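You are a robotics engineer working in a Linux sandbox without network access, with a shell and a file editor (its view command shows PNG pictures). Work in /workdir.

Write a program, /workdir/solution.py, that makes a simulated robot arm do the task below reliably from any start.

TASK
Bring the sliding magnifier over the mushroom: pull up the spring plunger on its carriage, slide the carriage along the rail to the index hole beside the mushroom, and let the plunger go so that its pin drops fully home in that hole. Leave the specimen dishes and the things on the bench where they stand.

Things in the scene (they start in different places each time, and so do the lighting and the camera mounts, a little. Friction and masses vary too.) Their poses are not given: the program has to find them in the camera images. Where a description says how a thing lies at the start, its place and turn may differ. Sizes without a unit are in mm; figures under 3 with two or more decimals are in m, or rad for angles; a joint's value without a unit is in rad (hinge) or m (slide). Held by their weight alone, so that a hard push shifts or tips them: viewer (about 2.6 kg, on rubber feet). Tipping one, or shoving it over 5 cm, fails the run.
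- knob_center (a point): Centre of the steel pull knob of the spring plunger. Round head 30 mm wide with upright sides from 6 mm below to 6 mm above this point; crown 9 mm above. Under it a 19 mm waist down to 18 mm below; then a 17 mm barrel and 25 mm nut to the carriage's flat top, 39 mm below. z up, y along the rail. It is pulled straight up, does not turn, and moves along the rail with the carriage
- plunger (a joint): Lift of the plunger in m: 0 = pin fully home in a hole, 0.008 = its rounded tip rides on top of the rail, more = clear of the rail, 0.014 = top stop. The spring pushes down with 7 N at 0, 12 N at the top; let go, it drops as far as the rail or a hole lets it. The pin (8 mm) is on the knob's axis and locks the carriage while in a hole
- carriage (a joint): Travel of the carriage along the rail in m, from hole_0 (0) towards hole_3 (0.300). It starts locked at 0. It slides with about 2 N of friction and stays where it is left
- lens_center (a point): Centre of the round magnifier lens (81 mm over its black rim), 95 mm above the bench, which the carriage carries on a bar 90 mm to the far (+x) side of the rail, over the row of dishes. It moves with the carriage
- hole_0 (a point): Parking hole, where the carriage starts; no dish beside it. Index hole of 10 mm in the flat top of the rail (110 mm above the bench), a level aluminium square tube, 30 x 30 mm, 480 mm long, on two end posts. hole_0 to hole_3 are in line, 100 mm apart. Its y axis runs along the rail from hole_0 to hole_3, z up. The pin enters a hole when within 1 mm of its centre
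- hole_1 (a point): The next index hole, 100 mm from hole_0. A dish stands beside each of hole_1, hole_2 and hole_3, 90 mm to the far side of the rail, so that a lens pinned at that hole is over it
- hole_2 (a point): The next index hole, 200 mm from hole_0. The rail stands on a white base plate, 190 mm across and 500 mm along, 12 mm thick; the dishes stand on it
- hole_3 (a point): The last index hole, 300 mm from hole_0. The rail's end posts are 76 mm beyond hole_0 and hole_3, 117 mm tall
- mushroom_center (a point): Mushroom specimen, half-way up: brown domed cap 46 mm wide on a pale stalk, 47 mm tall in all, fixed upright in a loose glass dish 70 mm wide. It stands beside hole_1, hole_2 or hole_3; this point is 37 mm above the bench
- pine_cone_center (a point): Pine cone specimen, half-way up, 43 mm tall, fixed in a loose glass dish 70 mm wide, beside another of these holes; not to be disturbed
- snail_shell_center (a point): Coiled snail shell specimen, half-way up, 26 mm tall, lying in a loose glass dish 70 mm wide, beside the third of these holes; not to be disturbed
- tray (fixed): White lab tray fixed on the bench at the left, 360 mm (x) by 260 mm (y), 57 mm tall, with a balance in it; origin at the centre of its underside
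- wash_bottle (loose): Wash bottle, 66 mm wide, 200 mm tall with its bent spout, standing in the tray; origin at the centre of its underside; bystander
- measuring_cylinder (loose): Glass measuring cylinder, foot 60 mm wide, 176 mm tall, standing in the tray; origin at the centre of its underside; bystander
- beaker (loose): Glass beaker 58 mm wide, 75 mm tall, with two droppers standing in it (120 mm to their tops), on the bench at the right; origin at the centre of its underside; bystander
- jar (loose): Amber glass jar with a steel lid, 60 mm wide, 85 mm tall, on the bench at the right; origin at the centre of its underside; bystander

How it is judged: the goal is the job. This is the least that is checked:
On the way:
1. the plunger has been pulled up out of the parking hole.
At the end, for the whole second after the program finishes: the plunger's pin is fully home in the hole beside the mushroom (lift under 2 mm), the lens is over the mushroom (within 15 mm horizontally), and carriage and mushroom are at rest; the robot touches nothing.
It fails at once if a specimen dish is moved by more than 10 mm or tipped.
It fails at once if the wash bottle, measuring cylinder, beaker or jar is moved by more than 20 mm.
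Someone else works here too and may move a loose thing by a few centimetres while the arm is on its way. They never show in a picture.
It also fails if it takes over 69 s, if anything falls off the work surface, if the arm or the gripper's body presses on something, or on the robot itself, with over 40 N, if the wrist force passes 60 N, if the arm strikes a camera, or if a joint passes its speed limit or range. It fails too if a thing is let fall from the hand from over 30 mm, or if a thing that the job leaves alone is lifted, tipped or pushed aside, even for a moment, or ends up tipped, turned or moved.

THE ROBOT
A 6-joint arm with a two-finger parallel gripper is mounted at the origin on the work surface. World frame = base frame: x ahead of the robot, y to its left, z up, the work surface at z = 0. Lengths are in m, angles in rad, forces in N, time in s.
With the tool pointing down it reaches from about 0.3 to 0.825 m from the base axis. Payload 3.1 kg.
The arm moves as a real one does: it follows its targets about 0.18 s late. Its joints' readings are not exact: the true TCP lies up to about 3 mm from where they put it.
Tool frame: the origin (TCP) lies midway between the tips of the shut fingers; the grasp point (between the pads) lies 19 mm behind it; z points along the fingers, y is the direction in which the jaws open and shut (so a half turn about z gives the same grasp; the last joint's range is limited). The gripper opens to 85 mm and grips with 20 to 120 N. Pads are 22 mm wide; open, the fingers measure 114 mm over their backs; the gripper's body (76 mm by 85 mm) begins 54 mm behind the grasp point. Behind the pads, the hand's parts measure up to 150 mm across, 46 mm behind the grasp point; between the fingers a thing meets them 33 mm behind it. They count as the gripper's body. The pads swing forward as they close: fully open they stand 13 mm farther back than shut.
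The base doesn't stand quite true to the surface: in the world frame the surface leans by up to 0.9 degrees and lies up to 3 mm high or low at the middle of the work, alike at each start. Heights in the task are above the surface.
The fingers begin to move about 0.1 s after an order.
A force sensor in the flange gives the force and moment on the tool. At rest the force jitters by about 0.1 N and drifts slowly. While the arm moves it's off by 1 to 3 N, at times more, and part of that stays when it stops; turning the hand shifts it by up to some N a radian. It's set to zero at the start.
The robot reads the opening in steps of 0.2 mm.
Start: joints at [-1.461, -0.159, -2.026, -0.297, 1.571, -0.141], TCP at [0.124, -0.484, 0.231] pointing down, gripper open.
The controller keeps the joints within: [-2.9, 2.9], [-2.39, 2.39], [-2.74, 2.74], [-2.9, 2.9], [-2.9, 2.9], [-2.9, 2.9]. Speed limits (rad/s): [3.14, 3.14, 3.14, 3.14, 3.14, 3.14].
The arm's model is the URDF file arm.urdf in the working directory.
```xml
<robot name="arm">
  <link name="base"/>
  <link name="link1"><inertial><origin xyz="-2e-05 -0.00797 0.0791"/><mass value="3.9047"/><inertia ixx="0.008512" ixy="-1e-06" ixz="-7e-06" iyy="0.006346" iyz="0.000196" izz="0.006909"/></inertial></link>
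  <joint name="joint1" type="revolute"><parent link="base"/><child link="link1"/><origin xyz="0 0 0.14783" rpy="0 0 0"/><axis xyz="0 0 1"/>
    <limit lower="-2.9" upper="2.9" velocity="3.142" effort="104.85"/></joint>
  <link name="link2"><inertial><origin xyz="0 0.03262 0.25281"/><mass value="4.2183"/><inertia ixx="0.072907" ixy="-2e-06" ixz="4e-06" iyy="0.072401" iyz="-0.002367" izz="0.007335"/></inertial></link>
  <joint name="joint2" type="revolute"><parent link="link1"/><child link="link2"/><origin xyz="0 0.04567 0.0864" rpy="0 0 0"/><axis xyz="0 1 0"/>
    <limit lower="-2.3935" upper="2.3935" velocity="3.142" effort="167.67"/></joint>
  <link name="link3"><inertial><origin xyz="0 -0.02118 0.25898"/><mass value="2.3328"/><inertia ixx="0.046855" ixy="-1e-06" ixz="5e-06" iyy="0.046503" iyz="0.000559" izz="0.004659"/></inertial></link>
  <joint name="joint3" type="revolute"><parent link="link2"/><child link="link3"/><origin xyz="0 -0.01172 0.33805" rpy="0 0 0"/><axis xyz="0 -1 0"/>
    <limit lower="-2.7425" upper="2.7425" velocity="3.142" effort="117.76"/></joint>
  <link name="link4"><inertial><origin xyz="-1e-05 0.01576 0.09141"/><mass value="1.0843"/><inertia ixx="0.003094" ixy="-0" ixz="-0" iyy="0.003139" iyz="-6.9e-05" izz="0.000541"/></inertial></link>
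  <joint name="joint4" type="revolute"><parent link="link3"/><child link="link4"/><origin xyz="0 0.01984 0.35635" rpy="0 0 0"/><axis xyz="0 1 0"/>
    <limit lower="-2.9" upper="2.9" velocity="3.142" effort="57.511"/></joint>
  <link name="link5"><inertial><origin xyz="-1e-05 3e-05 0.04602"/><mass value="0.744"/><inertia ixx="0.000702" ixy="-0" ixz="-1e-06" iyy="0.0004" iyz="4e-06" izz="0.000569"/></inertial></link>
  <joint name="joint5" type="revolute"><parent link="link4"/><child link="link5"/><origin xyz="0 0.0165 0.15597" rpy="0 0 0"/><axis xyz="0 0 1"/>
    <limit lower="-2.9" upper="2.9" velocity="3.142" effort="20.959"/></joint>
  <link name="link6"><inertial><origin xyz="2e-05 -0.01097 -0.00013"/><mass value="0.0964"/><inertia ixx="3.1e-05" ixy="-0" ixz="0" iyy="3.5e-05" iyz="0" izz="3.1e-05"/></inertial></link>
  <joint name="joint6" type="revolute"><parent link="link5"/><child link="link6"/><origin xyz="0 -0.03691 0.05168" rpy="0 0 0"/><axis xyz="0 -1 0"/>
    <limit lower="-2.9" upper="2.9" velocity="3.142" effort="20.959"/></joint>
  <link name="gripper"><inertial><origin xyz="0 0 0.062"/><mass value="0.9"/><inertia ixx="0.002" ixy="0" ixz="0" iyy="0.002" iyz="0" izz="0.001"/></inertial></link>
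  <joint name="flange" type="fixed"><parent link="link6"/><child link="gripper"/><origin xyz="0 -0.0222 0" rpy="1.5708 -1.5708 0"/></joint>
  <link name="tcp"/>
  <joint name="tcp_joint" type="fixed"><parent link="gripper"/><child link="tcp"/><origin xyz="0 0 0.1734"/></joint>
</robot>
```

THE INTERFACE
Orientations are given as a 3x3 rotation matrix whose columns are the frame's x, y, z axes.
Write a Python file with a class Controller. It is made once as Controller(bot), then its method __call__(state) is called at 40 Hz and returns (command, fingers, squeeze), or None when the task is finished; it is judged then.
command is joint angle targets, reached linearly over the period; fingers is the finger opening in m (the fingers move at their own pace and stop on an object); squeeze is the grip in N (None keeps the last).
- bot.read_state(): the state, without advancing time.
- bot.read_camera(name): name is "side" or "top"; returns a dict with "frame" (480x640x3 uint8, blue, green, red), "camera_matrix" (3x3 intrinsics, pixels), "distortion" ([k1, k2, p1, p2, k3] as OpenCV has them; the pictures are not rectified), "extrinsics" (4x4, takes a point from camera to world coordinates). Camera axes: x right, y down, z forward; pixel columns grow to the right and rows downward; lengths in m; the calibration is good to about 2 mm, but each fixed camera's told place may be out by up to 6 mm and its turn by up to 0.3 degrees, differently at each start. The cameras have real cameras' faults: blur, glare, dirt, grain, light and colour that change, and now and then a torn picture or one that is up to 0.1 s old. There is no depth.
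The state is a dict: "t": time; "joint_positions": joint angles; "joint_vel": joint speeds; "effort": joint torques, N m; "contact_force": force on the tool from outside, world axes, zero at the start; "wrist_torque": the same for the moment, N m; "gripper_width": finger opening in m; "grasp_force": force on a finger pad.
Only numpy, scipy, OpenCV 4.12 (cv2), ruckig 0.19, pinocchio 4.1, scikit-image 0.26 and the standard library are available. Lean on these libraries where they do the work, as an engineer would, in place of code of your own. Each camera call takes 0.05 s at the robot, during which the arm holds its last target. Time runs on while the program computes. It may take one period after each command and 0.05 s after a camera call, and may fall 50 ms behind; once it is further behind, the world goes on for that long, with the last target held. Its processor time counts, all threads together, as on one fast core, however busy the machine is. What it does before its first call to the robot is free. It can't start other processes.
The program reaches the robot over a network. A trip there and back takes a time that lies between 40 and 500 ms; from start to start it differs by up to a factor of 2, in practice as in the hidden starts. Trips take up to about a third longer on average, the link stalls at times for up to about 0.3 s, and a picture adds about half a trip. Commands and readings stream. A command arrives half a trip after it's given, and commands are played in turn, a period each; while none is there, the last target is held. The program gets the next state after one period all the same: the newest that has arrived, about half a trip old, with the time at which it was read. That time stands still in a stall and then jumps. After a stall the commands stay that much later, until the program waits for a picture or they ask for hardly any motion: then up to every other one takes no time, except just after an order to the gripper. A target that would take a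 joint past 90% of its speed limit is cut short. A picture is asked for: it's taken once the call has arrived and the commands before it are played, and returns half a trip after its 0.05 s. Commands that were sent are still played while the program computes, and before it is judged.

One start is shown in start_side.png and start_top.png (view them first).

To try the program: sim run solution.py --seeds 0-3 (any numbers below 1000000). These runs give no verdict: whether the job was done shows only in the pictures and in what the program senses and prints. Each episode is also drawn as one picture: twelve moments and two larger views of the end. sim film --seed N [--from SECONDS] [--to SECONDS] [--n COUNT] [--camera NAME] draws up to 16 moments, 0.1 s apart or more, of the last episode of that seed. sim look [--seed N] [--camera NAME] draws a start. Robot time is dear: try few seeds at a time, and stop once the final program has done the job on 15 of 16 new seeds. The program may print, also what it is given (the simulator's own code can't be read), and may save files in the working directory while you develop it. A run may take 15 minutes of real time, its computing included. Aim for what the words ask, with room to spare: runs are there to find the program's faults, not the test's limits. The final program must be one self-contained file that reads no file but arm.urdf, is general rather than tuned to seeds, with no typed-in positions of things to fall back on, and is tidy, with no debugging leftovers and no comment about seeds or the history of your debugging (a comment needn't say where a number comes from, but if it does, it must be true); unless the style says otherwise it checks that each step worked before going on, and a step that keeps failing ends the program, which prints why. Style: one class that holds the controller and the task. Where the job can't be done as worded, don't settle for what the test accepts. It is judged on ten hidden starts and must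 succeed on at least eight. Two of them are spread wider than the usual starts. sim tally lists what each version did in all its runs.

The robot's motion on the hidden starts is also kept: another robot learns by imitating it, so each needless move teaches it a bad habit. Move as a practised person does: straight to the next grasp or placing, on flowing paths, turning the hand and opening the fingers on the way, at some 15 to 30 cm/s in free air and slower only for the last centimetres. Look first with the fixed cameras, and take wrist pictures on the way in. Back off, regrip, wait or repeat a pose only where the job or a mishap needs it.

View /workdir/start_side.png

View /workdir/start_top.png

```bash
cd /workdir; ls -la; sim --help; sim run --help; sim look --help; sim film --help; nproc; python -V
```

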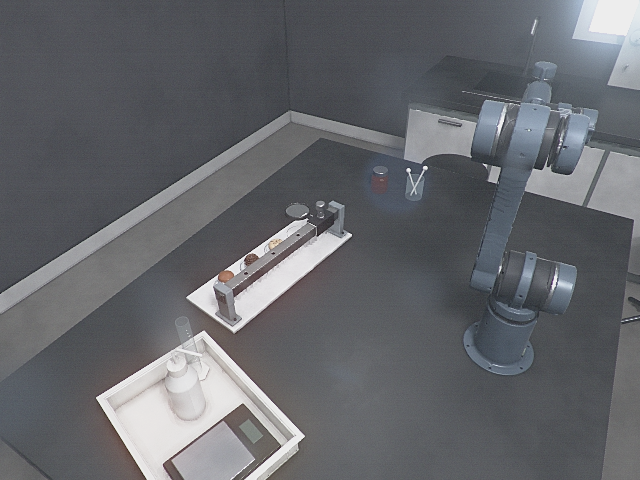

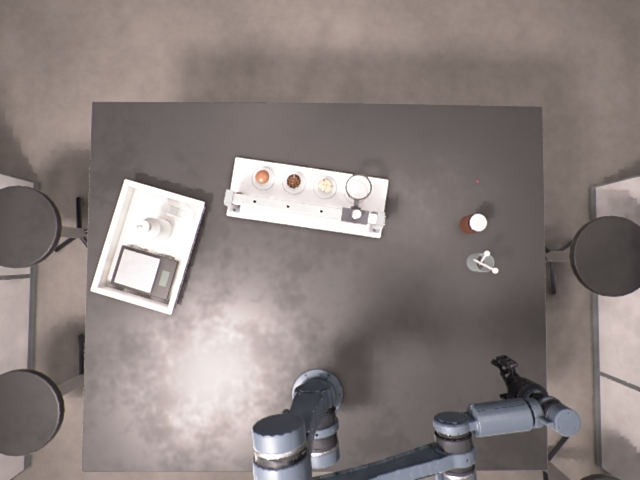

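```text
total 760
drwxr-xr-x  3 agent agent   4096 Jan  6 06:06 .
drwxr-xr-x 23 root  root    4096 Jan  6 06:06 ..
-rw-r--r--  1 agent agent   3044 Jan  1  1970 arm.urdf
drwxr-xr-x  2 agent agent   4096 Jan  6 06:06 pics
-rw-r--r--  1 agent agent 481059 Jan  1  1970 start_side.png
-rw-r--r--  1 agent agent 276718 Jan  1  1970 start_top.png
usage: sim [-h] {run,look,film,tally} ...

positional arguments:
  {run,look,film,tally}

options:
  -h, --help            show this help message and exit
usage: sim run [-h] [--seeds SEEDS] [--film] program

positional arguments:
  program

options:
  -h, --help     show this help message and exit
  --seeds SEEDS
  --film
usage: sim look [-h] [--seed SEED] [--camera CAMERA]

options:
  -h, --help       show this help message and exit
  --seed SEED
  --camera CAMERA
usage: sim film [-h] [--seed SEED] [--from START] [--to STOP] [--n N]
                [--camera CAMERA]

options:
  -h, --help       show this help message and exit
  --seed SEED
  --from START
  --to STOP
  --n N
  --camera CAMERA
4
Python 3.13.15
```

```bash
cd /workdir; mkdir -p data; cat > cap.py <<'E'
import numpy as np, pickle, time, glob
class Controller:
    def __init__(s, bot):
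        s.bot=bot; s.n=0
    def __call__(s, st):
        out={'state':st,'side':[],'top':[]}
        for i in range(3):
            for c in ('top','side'):
                out[c].append(s.bot.read_camera(c))
                print(c, s.bot.read_state()['t'])
        k=len(glob.glob('/workdir/data/cap_*.pkl'))
        pickle.dump(out,open('/workdir/data/cap_%03d.pkl'%k,'wb'))
        if k==0:
            print(st)
        for c in ('top','side'):
            print({a:b for a,b in out[c][0].items() if a!='frame'})
        return None
E
time sim run cap.py --seeds 0-1; ls data pics; sim tally
```

```text
seed 0: ran (4.05 s)
  peaks (forces smoothed over 0.04 s; joint_speed as a share of its limit): {'wrist_N': 0.05, 'joint_speed': 0.0}
  printed:
    top 0.3083
    side 0.7833
    top 1.2083
    side 1.65
    top 2.1333
    side 2.6333
    {'t': 0.0, 'joint_positions': array([-1.45862151, -0.15849135, -2.03290446, -0.28927369,  1.57404105,
           -0.14100644]), 'joint_vel': array([ 0.00073767, -0.00110866, -0.00101285, -0.00022262, -0.00035857,
           -0.00026248]), 'effort': array([-1.25536056e-01, -2.34154201e+01,  1.82378497e+01, -4.43682957e+00,
           -9.06966588e-03,  5.83652618e-03]), 'contact_force': array([0., 0., 0.]), 'wrist_torque': array([-5.01020311e-05, -7.04951584e-04,  4.26432544e-04]), 'grasp_force': 0.0, 'gripper_width': 0.08549999999999999}
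    {'camera_matrix': array([[392.82,   0.  , 321.86],
           [  0.  , 392.22, 243.25],
           [  0.  ,   0.  ,   1.  ]]), 'distortion': array([-0.05363,  0.0599 ,  0.00045,  0.00134, -0.0205 ]), 'extrinsics': array([[-7.36250009e-03, -9.97393865e-01,  7.17723541e-02,
             4.20925749e-01],
           [-9.99972755e-01,  7.38166163e-03,  1.73495508e-06,
            -1.10248518e-02],
           [-5.31529666e-04, -7.17703859e-02, -9.97421039e-01,
             1.24997431e+00],
           [ 0.00000000e+00,  0.00000000e+00,  0.00000000e+00,
             1.00000000e+00]])}
    {'camera_matrix': array([[461.39333333,   0.        , 319.5       ],
           [  0.        , 461.39333333, 239.5       ],
           [  0.        ,   0.        ,   1.        ]]), 'distortion': array([-0.,  0.,  0.,  0.,  0.]), 'extrinsics': array([[-0.84726754, -0.33260621,  0.41413865, -0.00813308],
           [-0.5311321 ,  0.52165225, -0.6676658 ,  0.81424779],
           [ 0.00603343, -0.78565389, -0.61863686,  0.87134747],
           [ 0.        ,  0.        ,  0.        ,  1.        ]])}
seed 1: ran (4.58 s)
  peaks (forces smoothed over 0.04 s; joint_speed as a share of its limit): {'wrist_N': 0.05, 'joint_speed': 0.0}
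  printed:
    top 0.375
    side 0.9
    top 1.4167
    side 1.95
    top 2.5667
    side 3.0917
    {'camera_matrix': array([[392.82,   0.  , 321.86],
           [  0.  , 392.22, 243.25],
           [  0.  ,   0.  ,   1.  ]]), 'distortion': array([-0.05363,  0.0599 ,  0.00045,  0.00134, -0.0205 ]), 'extrinsics': array([[-2.01211826e-02, -9.96451189e-01,  8.17322764e-02,
             4.03244994e-01],
           [-9.99785070e-01,  2.04620167e-02,  3.33458117e-03,
            -5.07368810e-04],
           [-4.99515458e-03, -8.16476140e-02, -9.96648742e-01,
             1.27091497e+00],
           [ 0.00000000e+00,  0.00000000e+00,  0.00000000e+00,
             1.00000000e+00]])}
    {'camera_matrix': array([[461.39333333,   0.        , 319.5       ],
           [  0.        , 461.39333333, 239.5       ],
           [  0.        ,   0.        ,   1.        ]]), 'distortion': array([-0.,  0.,  0.,  0.,  0.]), 'extrinsics': array([[-0.86215546, -0.29875541,  0.40918598, -0.00868649],
           [-0.5059929 ,  0.54866535, -0.66553552,  0.82853884],
           [-0.02567383, -0.78084028, -0.62420294,  0.88579923],
           [ 0.        ,  0.        ,  0.        ,  1.        ]])}
2 run
data:
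cap_000.pkl
cap_001.pkl

pics:
version 1, cap.py: 2 runs, on seeds 0-1; peak wrist force 0 N, highest fall 0 mm, largest shift of a thing to be left alone 0 mm
The program as it stands hasn't run.

real	0m26.635s
user	0m0.047s
sys	0m0.030s
```

```bash
cd /workdir; sim look --seed 2; sim look --seed 3 --camera top; ls pics; cat > v.py <<'E'
import pickle,cv2,numpy as np
for k in (0,1):
    d=pickle.load(open('data/cap_%03d.pkl'%k,'rb'))
    t=np.vstack([cv2.resize(d['top'][i]['frame'][130:260,200:420],None,fx=3.5,fy=3.5,interpolation=cv2.INTER_CUBIC) for i in range(2)])
    s=np.vstack([cv2.resize(d['side'][i]['frame'][190:340,170:390],(667,455),interpolation=cv2.INTER_CUBIC) for i in range(2)])
    cv2.imwrite('data/v%d.png'%k,np.hstack([t,s]))
E
python v.py
```

View /workdir/data/v0.png

View /workdir/data/v1.png

```text
picture: /workdir/pics/look_1.png
picture: /workdir/pics/look_2.png
look_1.png
look_2.png
```

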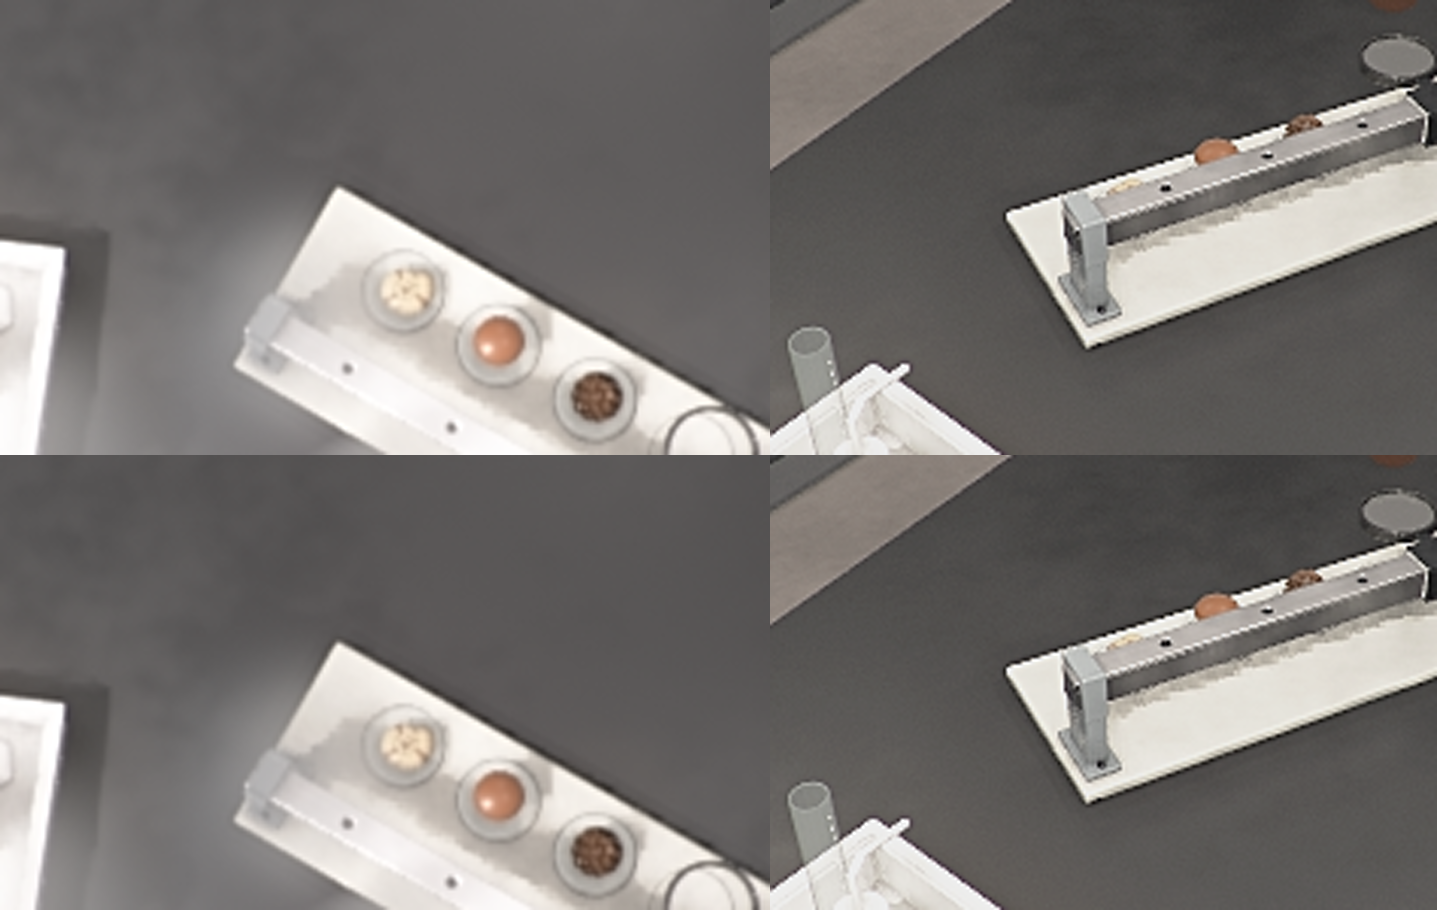

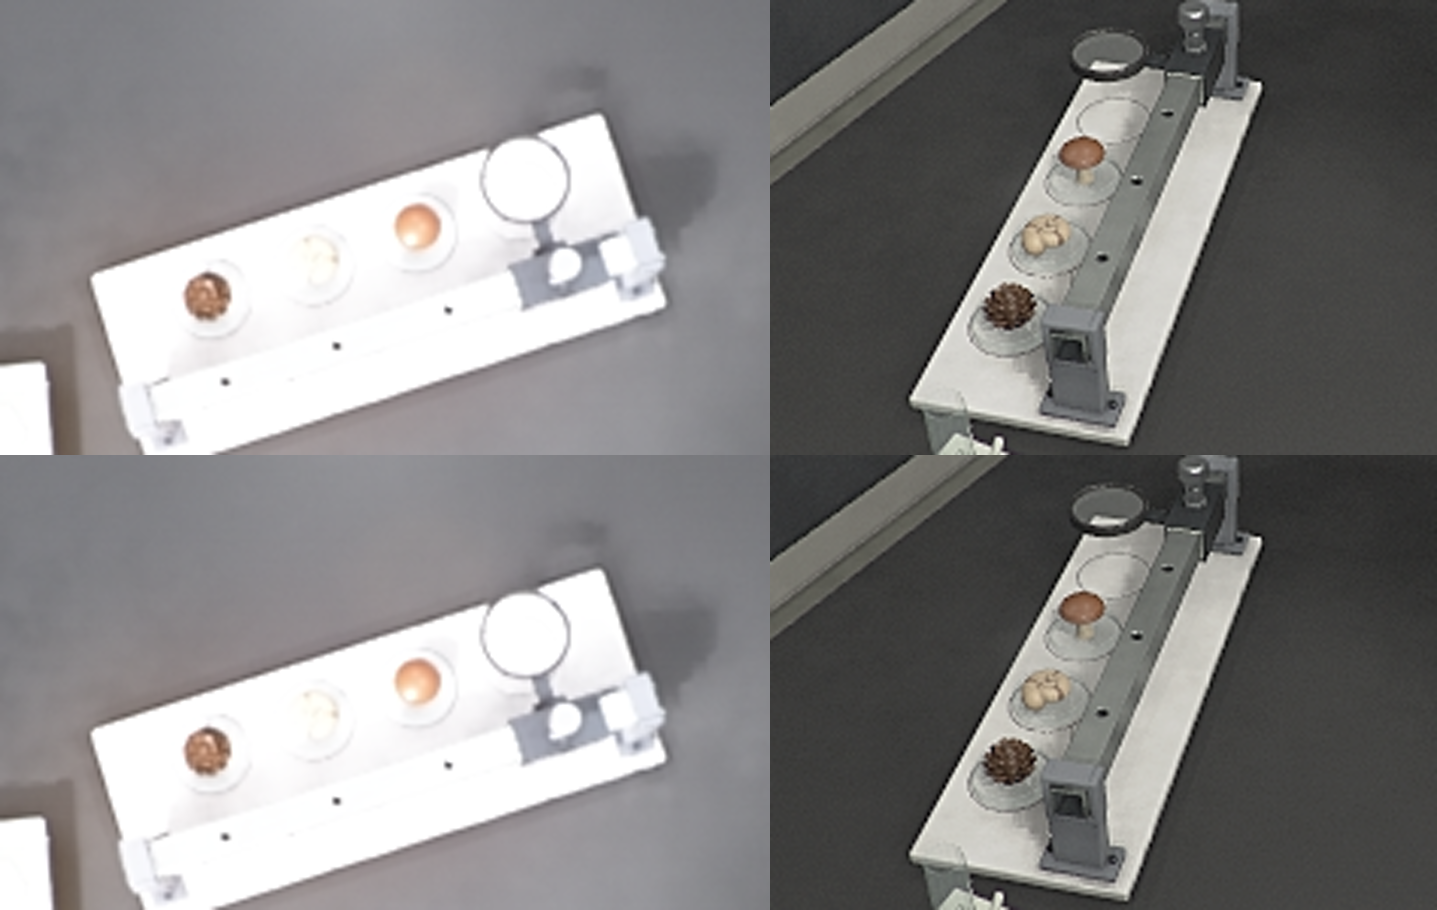

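```bash
cd /workdir; python -c "
import cv2
for i in (1,2): print(cv2.imread('pics/look_%d.png'%i).shape)"; time (for s in $(seq 4 19); do sim look --seed $s --camera top; done); ls pics
```

View /workdir/pics/look_1.png

```text
(480, 640, 3)
(480, 640, 3)
picture: /workdir/pics/look_3.png
picture: /workdir/pics/look_4.png
picture: /workdir/pics/look_5.png
picture: /workdir/pics/look_6.png
picture: /workdir/pics/look_7.png
picture: /workdir/pics/look_8.png
picture: /workdir/pics/look_9.png
picture: /workdir/pics/look_10.png
picture: /workdir/pics/look_11.png
picture: /workdir/pics/look_12.png
picture: /workdir/pics/look_13.png
picture: /workdir/pics/look_14.png
picture: /workdir/pics/look_15.png
picture: /workdir/pics/look_16.png
picture: /workdir/pics/look_17.png
picture: /workdir/pics/look_18.png
look_1.png
look_10.png
look_11.png
look_12.png
look_13.png
look_14.png
look_15.png
look_16.png
look_17.png
look_18.png
look_2.png
look_3.png
look_4.png
look_5.png
look_6.png
look_7.png
look_8.png
look_9.png

real	2m5.832s
user	0m1.016s
sys	0m0.323s
```

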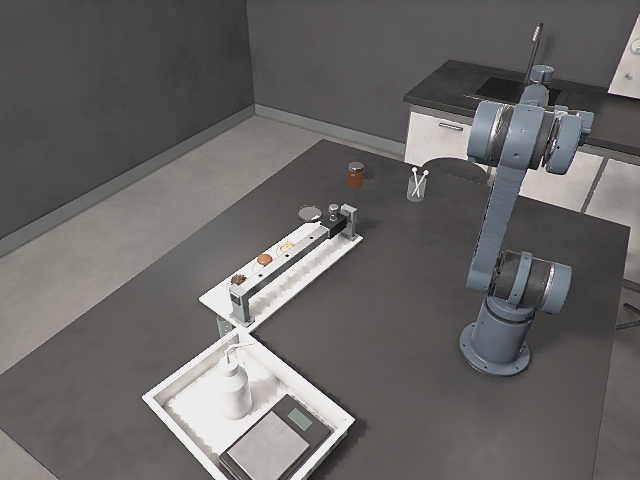

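```bash
cd /workdir; python -c "
import cv2,numpy as np
im=[cv2.imread('pics/look_%d.png'%i)[80:330,130:510] for i in range(3,19)]
cv2.imwrite('data/m.png',np.vstack([np.hstack(im[4*r:4*r+4]) for r in range(4)]))"
```

View /workdir/data/m.png

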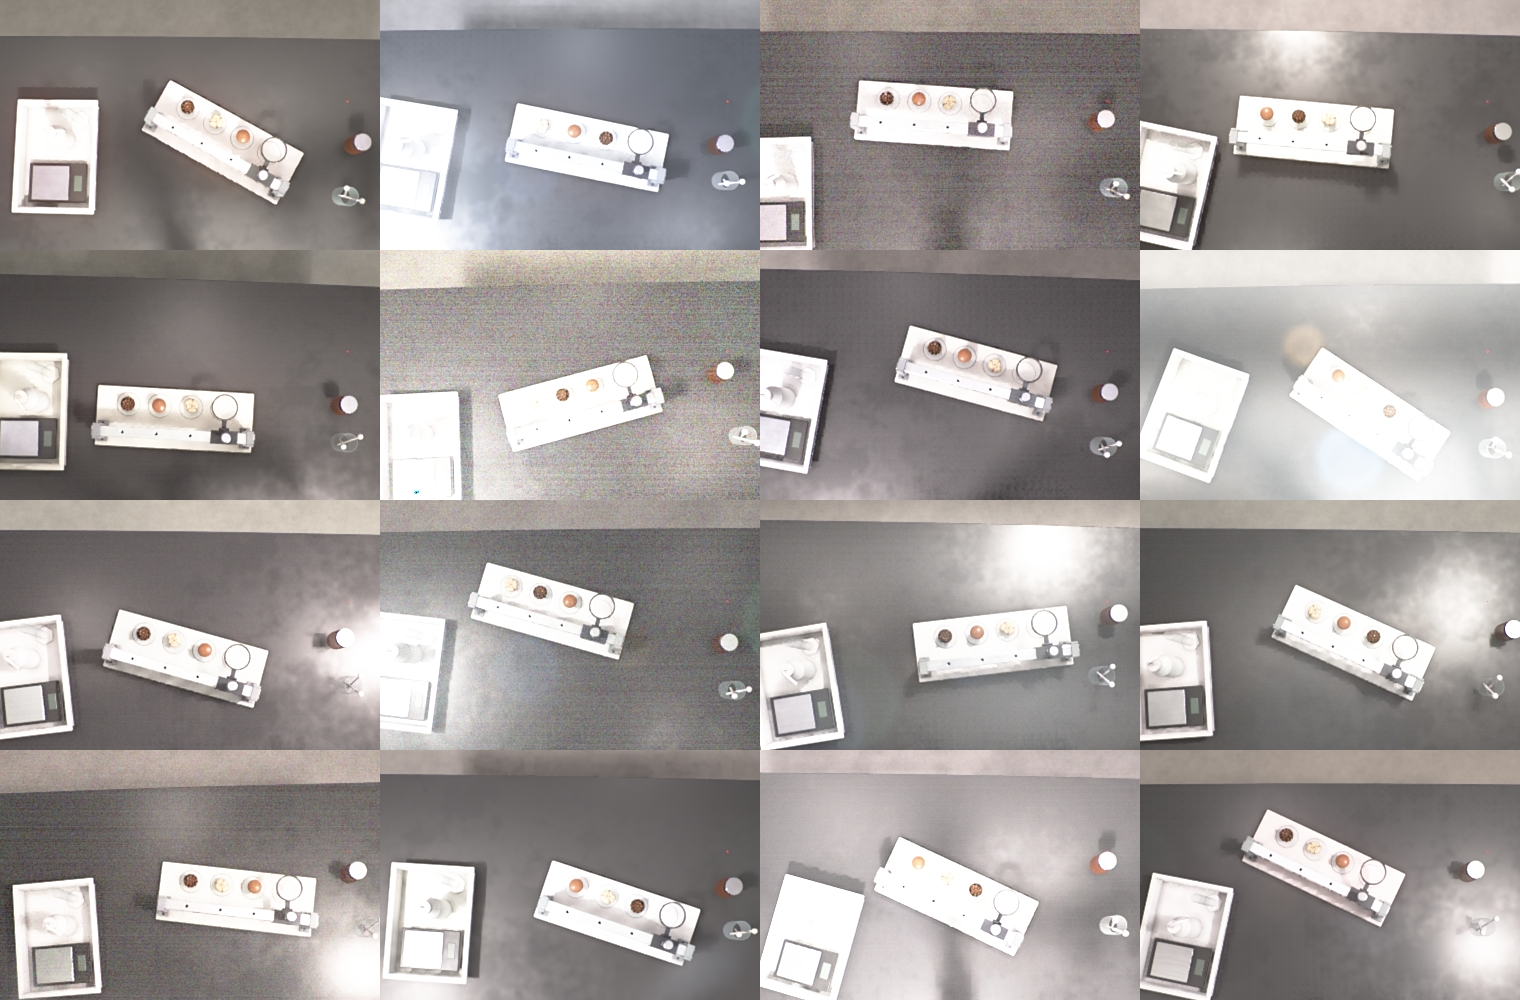

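```bash
cd /workdir; cat > cap.py <<'E'
import numpy as np, pickle, time, glob
class Controller:
    def __init__(s, bot):
        s.bot=bot
    def __call__(s, st):
        out={'state':st,'side':[],'top':[]}
        for c in ('top','side'):
            out[c].append(s.bot.read_camera(c))
        k=len(glob.glob('/workdir/data/cap_*.pkl'))
        pickle.dump(out,open('/workdir/data/cap_%03d.pkl'%k,'wb'))
        print(k)
        return None
E
sim run cap.py --seeds 2-19 | grep -v peaks | tr '\n' ' '; python -c "
import cv2,numpy as np,pickle
im=[pickle.load(open('data/cap_%03d.pkl'%i,'rb'))['side'][0]['frame'][150:390,120:440] for i in range(20)]
cv2.imwrite('data/m.png',np.vstack([np.hstack(im[5*r:5*r+5]) for r in range(4)]))"
```

View /workdir/data/m.png

```text
seed 2: ran (2.33 s)   printed:     3 seed 3: ran (2.4 s)   printed:     4 seed 4: ran (2.23 s)   printed:     2 seed 5: ran (2.35 s)   printed:     5 seed 6: ran (2.4 s)   printed:     6 seed 7: ran (2.43 s)   printed:     8 seed 8: ran (2.48 s)   printed:     7 seed 9: ran (2.26 s)   printed:     9 seed 10: ran (2.13 s)   printed:     10 seed 11: ran (2.53 s)   printed:     11 seed 12: ran (2.43 s)   printed:     12 seed 13: ran (2.49 s)   printed:     13 seed 14: ran (2.25 s)   printed:     14 seed 15: ran (2.43 s)   printed:     16 seed 16: ran (2.21 s)   printed:     15 seed 17: ran (2.13 s)   printed:     17 seed 18: ran (2.23 s)   printed:     18 seed 19: ran (2.55 s)   printed:     19 18 run
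```

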